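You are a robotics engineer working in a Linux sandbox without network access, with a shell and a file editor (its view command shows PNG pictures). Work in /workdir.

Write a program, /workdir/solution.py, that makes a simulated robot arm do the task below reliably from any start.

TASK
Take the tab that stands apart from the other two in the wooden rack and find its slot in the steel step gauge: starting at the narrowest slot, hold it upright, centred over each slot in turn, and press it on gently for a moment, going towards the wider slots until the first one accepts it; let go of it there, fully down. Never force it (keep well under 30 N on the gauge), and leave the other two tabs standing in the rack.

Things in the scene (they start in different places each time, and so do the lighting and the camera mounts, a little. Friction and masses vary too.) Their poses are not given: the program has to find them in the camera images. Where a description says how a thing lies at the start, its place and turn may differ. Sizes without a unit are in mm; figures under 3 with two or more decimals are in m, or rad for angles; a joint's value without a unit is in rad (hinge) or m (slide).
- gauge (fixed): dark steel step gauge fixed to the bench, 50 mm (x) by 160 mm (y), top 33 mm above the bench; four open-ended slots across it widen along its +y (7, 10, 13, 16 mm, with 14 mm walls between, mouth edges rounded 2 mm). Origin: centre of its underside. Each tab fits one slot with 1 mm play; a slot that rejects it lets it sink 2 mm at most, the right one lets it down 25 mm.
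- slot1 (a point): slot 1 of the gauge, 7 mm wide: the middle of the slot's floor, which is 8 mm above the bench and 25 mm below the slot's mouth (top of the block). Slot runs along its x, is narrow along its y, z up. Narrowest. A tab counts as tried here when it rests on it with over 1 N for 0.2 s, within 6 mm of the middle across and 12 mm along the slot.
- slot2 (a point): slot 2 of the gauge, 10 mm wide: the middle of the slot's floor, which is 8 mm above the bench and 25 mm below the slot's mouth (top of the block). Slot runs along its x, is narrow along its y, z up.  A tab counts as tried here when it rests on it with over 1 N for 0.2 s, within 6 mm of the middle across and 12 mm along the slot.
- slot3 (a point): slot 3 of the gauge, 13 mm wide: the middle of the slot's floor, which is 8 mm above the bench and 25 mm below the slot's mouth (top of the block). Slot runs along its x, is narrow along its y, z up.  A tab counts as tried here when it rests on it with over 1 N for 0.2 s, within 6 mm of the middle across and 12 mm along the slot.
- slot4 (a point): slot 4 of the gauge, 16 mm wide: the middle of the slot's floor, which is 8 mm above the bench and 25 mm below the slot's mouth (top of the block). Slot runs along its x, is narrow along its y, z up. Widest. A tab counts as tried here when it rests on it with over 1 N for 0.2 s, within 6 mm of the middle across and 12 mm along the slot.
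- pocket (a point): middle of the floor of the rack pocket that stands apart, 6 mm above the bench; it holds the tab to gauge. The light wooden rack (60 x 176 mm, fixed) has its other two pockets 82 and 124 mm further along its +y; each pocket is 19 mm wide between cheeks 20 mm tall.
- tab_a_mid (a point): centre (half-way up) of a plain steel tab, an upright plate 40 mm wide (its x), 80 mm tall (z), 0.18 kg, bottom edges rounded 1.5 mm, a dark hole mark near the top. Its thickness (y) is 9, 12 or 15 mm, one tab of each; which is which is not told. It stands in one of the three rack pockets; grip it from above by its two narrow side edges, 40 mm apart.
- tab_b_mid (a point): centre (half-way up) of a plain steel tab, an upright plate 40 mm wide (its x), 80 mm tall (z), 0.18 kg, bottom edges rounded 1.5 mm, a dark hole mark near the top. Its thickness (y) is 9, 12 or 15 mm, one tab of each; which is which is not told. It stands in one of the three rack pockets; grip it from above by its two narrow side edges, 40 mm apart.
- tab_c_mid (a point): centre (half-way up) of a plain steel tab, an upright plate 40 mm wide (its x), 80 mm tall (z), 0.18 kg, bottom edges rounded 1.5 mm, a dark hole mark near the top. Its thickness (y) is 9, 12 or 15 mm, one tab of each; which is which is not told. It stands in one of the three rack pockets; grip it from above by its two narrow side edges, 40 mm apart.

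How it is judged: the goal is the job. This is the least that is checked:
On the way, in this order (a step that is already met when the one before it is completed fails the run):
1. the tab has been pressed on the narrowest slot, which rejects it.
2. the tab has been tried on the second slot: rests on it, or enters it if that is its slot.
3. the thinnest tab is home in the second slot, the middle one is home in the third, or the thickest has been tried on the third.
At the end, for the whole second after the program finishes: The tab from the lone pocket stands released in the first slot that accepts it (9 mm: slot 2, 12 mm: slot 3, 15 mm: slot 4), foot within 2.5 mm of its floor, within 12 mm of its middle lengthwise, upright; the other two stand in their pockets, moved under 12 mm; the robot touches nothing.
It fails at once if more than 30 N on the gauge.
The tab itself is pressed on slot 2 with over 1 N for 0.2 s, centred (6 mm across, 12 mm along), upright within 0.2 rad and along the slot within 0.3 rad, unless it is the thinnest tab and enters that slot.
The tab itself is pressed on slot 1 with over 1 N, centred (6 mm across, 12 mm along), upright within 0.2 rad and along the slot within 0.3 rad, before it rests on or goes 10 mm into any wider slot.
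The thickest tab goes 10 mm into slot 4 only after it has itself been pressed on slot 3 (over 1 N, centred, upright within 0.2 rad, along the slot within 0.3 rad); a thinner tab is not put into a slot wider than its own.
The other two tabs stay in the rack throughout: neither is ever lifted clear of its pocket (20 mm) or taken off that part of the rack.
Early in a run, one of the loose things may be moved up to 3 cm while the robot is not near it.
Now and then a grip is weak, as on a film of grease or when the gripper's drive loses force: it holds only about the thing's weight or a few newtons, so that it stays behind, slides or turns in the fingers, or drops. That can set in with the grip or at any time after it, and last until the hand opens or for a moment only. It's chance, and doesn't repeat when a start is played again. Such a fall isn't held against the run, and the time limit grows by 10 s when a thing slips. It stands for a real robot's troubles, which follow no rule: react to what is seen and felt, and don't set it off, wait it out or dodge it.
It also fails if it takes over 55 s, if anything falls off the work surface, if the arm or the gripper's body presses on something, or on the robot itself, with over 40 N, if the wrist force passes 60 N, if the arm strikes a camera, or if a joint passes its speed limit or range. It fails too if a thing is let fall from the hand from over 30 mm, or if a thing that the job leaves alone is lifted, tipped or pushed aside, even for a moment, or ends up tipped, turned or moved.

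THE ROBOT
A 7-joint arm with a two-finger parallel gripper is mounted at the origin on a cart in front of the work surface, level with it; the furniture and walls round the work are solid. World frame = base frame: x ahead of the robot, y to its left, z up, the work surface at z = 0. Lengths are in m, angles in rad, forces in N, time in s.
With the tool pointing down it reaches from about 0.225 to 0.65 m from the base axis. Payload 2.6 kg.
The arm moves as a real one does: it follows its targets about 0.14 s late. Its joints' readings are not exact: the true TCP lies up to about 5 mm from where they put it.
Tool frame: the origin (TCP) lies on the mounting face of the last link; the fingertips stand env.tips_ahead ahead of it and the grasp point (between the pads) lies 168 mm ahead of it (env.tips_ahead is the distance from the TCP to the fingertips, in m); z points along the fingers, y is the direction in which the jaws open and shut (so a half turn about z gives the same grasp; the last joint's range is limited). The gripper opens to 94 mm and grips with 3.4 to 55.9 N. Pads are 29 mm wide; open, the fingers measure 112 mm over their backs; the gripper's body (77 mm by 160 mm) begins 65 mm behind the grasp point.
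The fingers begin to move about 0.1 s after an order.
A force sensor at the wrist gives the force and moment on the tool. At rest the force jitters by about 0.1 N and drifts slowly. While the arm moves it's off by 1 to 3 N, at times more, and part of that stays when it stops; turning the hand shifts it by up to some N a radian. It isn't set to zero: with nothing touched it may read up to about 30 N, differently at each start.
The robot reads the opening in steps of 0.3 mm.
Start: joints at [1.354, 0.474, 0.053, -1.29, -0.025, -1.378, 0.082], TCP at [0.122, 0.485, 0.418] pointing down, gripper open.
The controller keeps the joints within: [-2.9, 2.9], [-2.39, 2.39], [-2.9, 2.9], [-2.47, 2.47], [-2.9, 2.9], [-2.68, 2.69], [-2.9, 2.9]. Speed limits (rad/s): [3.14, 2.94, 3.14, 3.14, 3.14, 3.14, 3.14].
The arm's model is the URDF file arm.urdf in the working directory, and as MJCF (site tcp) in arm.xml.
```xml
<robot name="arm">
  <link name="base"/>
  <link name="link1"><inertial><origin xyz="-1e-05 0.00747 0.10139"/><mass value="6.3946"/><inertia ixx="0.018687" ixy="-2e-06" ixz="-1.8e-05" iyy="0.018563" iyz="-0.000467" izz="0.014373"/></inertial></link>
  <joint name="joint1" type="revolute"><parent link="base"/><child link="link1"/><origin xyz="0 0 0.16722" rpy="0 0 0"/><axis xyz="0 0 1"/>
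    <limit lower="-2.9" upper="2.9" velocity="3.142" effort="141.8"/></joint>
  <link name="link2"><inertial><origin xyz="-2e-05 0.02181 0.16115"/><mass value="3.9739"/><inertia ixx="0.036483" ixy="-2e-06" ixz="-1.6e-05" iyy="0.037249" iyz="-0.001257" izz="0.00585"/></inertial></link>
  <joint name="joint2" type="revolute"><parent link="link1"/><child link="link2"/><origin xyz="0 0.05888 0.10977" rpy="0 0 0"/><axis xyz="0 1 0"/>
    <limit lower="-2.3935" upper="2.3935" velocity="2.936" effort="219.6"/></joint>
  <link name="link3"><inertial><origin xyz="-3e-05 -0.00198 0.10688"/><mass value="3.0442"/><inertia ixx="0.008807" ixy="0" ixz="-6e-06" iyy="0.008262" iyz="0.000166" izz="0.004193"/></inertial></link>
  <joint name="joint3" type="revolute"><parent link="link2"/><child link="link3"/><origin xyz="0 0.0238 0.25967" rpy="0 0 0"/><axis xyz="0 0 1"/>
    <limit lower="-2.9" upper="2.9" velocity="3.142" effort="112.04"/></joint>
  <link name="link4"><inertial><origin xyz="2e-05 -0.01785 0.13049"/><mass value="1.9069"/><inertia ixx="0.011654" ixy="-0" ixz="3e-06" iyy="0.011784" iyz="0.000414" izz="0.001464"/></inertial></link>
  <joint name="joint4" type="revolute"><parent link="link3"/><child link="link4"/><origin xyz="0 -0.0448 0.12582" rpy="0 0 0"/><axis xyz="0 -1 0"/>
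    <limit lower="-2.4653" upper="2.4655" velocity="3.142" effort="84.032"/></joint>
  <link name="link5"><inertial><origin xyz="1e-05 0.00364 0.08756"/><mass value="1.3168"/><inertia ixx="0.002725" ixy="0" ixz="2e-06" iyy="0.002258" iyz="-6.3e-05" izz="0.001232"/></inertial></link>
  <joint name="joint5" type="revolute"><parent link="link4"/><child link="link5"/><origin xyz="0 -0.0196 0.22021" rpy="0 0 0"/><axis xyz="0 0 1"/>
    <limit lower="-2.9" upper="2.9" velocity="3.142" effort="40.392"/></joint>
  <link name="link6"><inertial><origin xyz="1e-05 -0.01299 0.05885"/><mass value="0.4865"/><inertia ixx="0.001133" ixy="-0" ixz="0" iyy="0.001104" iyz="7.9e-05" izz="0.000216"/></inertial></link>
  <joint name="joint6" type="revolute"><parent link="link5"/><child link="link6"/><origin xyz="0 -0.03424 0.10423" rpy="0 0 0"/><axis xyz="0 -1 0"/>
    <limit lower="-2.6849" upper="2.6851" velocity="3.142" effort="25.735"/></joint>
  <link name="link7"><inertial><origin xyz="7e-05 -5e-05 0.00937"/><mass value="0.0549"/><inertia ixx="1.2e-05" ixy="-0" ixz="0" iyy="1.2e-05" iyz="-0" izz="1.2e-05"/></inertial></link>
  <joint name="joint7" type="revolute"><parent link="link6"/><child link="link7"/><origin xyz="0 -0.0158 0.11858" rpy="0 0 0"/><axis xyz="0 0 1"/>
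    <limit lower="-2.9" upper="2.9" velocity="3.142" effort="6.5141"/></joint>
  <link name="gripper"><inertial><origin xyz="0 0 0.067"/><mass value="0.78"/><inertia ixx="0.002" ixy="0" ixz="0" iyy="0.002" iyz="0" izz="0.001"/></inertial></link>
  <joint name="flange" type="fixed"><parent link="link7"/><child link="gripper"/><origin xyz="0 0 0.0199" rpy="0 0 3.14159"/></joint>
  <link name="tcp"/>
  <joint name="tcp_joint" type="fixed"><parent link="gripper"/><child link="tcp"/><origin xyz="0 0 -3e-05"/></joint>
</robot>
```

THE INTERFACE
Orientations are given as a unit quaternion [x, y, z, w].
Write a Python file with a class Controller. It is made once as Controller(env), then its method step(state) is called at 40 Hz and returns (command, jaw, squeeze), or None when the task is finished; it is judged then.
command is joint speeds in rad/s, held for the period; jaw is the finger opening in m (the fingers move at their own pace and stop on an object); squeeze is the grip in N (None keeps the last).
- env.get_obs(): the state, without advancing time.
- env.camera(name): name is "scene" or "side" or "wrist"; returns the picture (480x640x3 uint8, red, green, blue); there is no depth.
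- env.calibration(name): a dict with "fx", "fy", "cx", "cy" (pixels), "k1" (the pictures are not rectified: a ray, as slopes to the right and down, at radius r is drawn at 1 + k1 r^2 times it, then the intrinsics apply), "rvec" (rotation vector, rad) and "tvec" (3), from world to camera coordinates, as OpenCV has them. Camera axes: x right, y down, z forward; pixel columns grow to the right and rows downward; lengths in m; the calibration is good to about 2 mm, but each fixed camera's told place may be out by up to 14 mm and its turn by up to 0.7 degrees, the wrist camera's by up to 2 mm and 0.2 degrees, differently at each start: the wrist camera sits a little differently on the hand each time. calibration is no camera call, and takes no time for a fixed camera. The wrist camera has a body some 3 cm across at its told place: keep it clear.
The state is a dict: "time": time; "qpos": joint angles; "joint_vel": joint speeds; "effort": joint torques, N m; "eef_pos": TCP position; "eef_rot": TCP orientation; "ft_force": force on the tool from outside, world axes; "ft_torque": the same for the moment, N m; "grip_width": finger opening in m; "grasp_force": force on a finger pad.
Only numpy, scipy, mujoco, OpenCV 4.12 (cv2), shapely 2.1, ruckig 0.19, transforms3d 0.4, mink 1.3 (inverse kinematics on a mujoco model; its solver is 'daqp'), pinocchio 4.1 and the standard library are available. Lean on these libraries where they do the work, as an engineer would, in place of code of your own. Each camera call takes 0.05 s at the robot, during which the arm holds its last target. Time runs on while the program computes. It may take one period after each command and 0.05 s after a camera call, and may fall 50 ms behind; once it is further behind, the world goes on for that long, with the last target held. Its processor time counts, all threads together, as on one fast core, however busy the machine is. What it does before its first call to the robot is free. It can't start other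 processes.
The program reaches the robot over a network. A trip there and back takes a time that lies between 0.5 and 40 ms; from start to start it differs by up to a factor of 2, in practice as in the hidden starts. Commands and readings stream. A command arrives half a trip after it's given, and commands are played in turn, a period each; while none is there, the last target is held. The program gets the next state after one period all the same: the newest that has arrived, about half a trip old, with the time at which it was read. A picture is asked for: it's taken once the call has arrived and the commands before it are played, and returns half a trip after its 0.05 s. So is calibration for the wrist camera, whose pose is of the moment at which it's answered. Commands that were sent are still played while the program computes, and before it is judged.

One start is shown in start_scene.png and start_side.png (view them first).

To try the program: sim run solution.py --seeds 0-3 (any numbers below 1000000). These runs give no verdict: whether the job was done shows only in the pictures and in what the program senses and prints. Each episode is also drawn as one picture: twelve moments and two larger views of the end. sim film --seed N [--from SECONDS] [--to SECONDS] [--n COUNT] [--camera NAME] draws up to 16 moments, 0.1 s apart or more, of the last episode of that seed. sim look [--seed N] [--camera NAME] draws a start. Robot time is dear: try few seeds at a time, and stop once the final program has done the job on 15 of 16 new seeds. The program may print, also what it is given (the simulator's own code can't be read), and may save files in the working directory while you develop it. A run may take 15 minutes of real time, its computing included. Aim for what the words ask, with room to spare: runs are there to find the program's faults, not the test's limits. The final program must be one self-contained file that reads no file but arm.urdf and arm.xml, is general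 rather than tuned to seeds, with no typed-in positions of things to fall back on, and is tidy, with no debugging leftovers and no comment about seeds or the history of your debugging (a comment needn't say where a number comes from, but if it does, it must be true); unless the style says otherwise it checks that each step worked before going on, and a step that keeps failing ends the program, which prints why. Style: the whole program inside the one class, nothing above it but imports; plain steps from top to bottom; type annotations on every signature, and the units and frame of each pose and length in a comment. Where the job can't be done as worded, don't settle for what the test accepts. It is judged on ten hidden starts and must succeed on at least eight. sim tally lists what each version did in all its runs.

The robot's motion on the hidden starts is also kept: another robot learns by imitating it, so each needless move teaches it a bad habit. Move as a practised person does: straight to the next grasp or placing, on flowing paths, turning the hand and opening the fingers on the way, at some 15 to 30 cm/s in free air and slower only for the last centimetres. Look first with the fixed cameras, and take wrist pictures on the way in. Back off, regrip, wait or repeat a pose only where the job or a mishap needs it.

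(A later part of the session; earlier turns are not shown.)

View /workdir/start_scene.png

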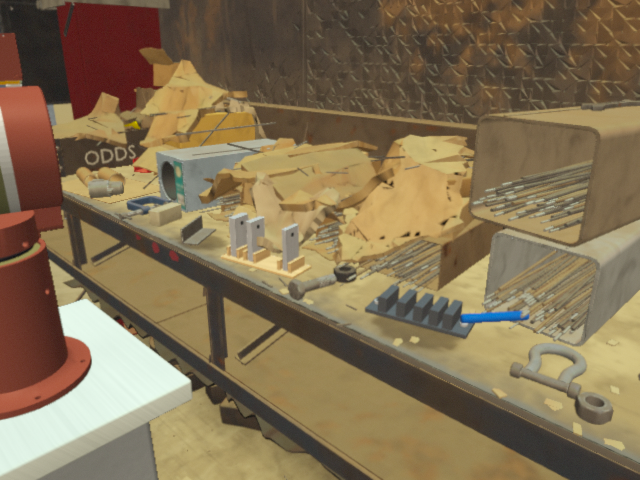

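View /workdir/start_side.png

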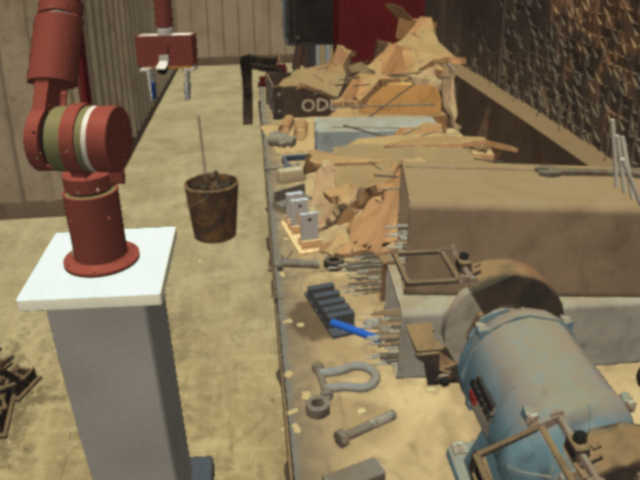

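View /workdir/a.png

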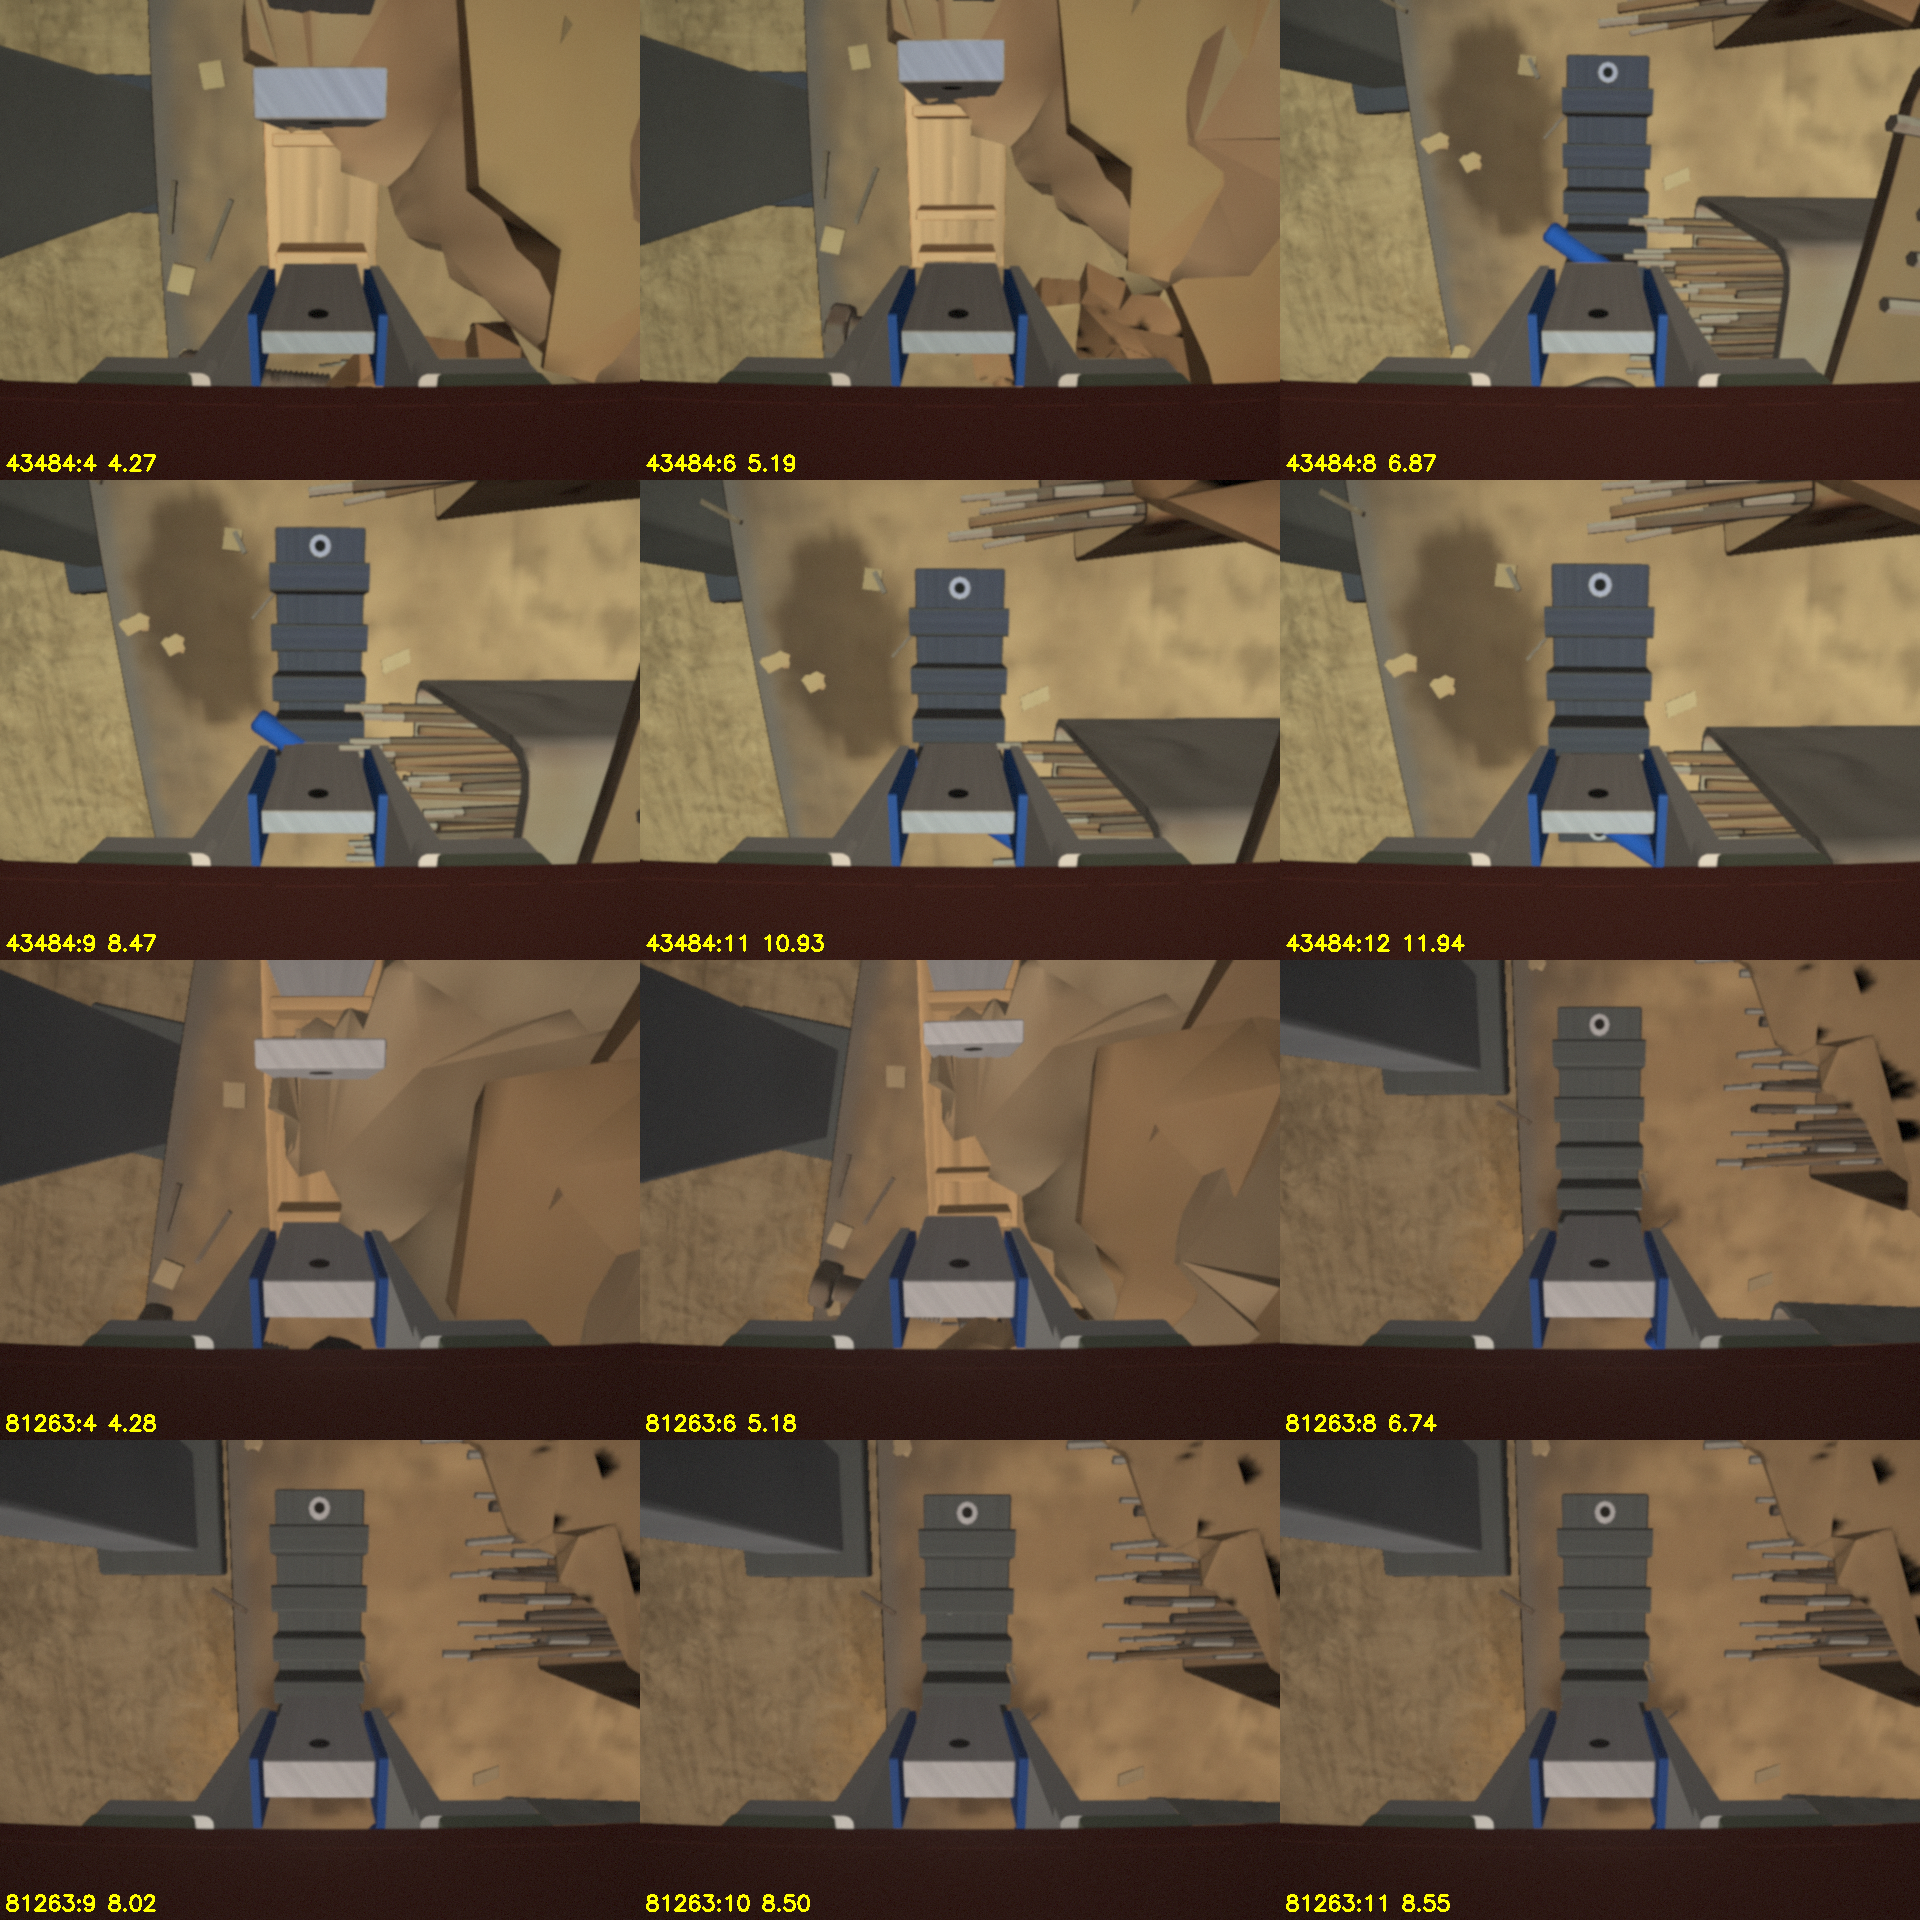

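View /workdir/pics/film_48_19.png

View /workdir/pics/part_1_25.png

View /workdir/pics/film_48_17.png

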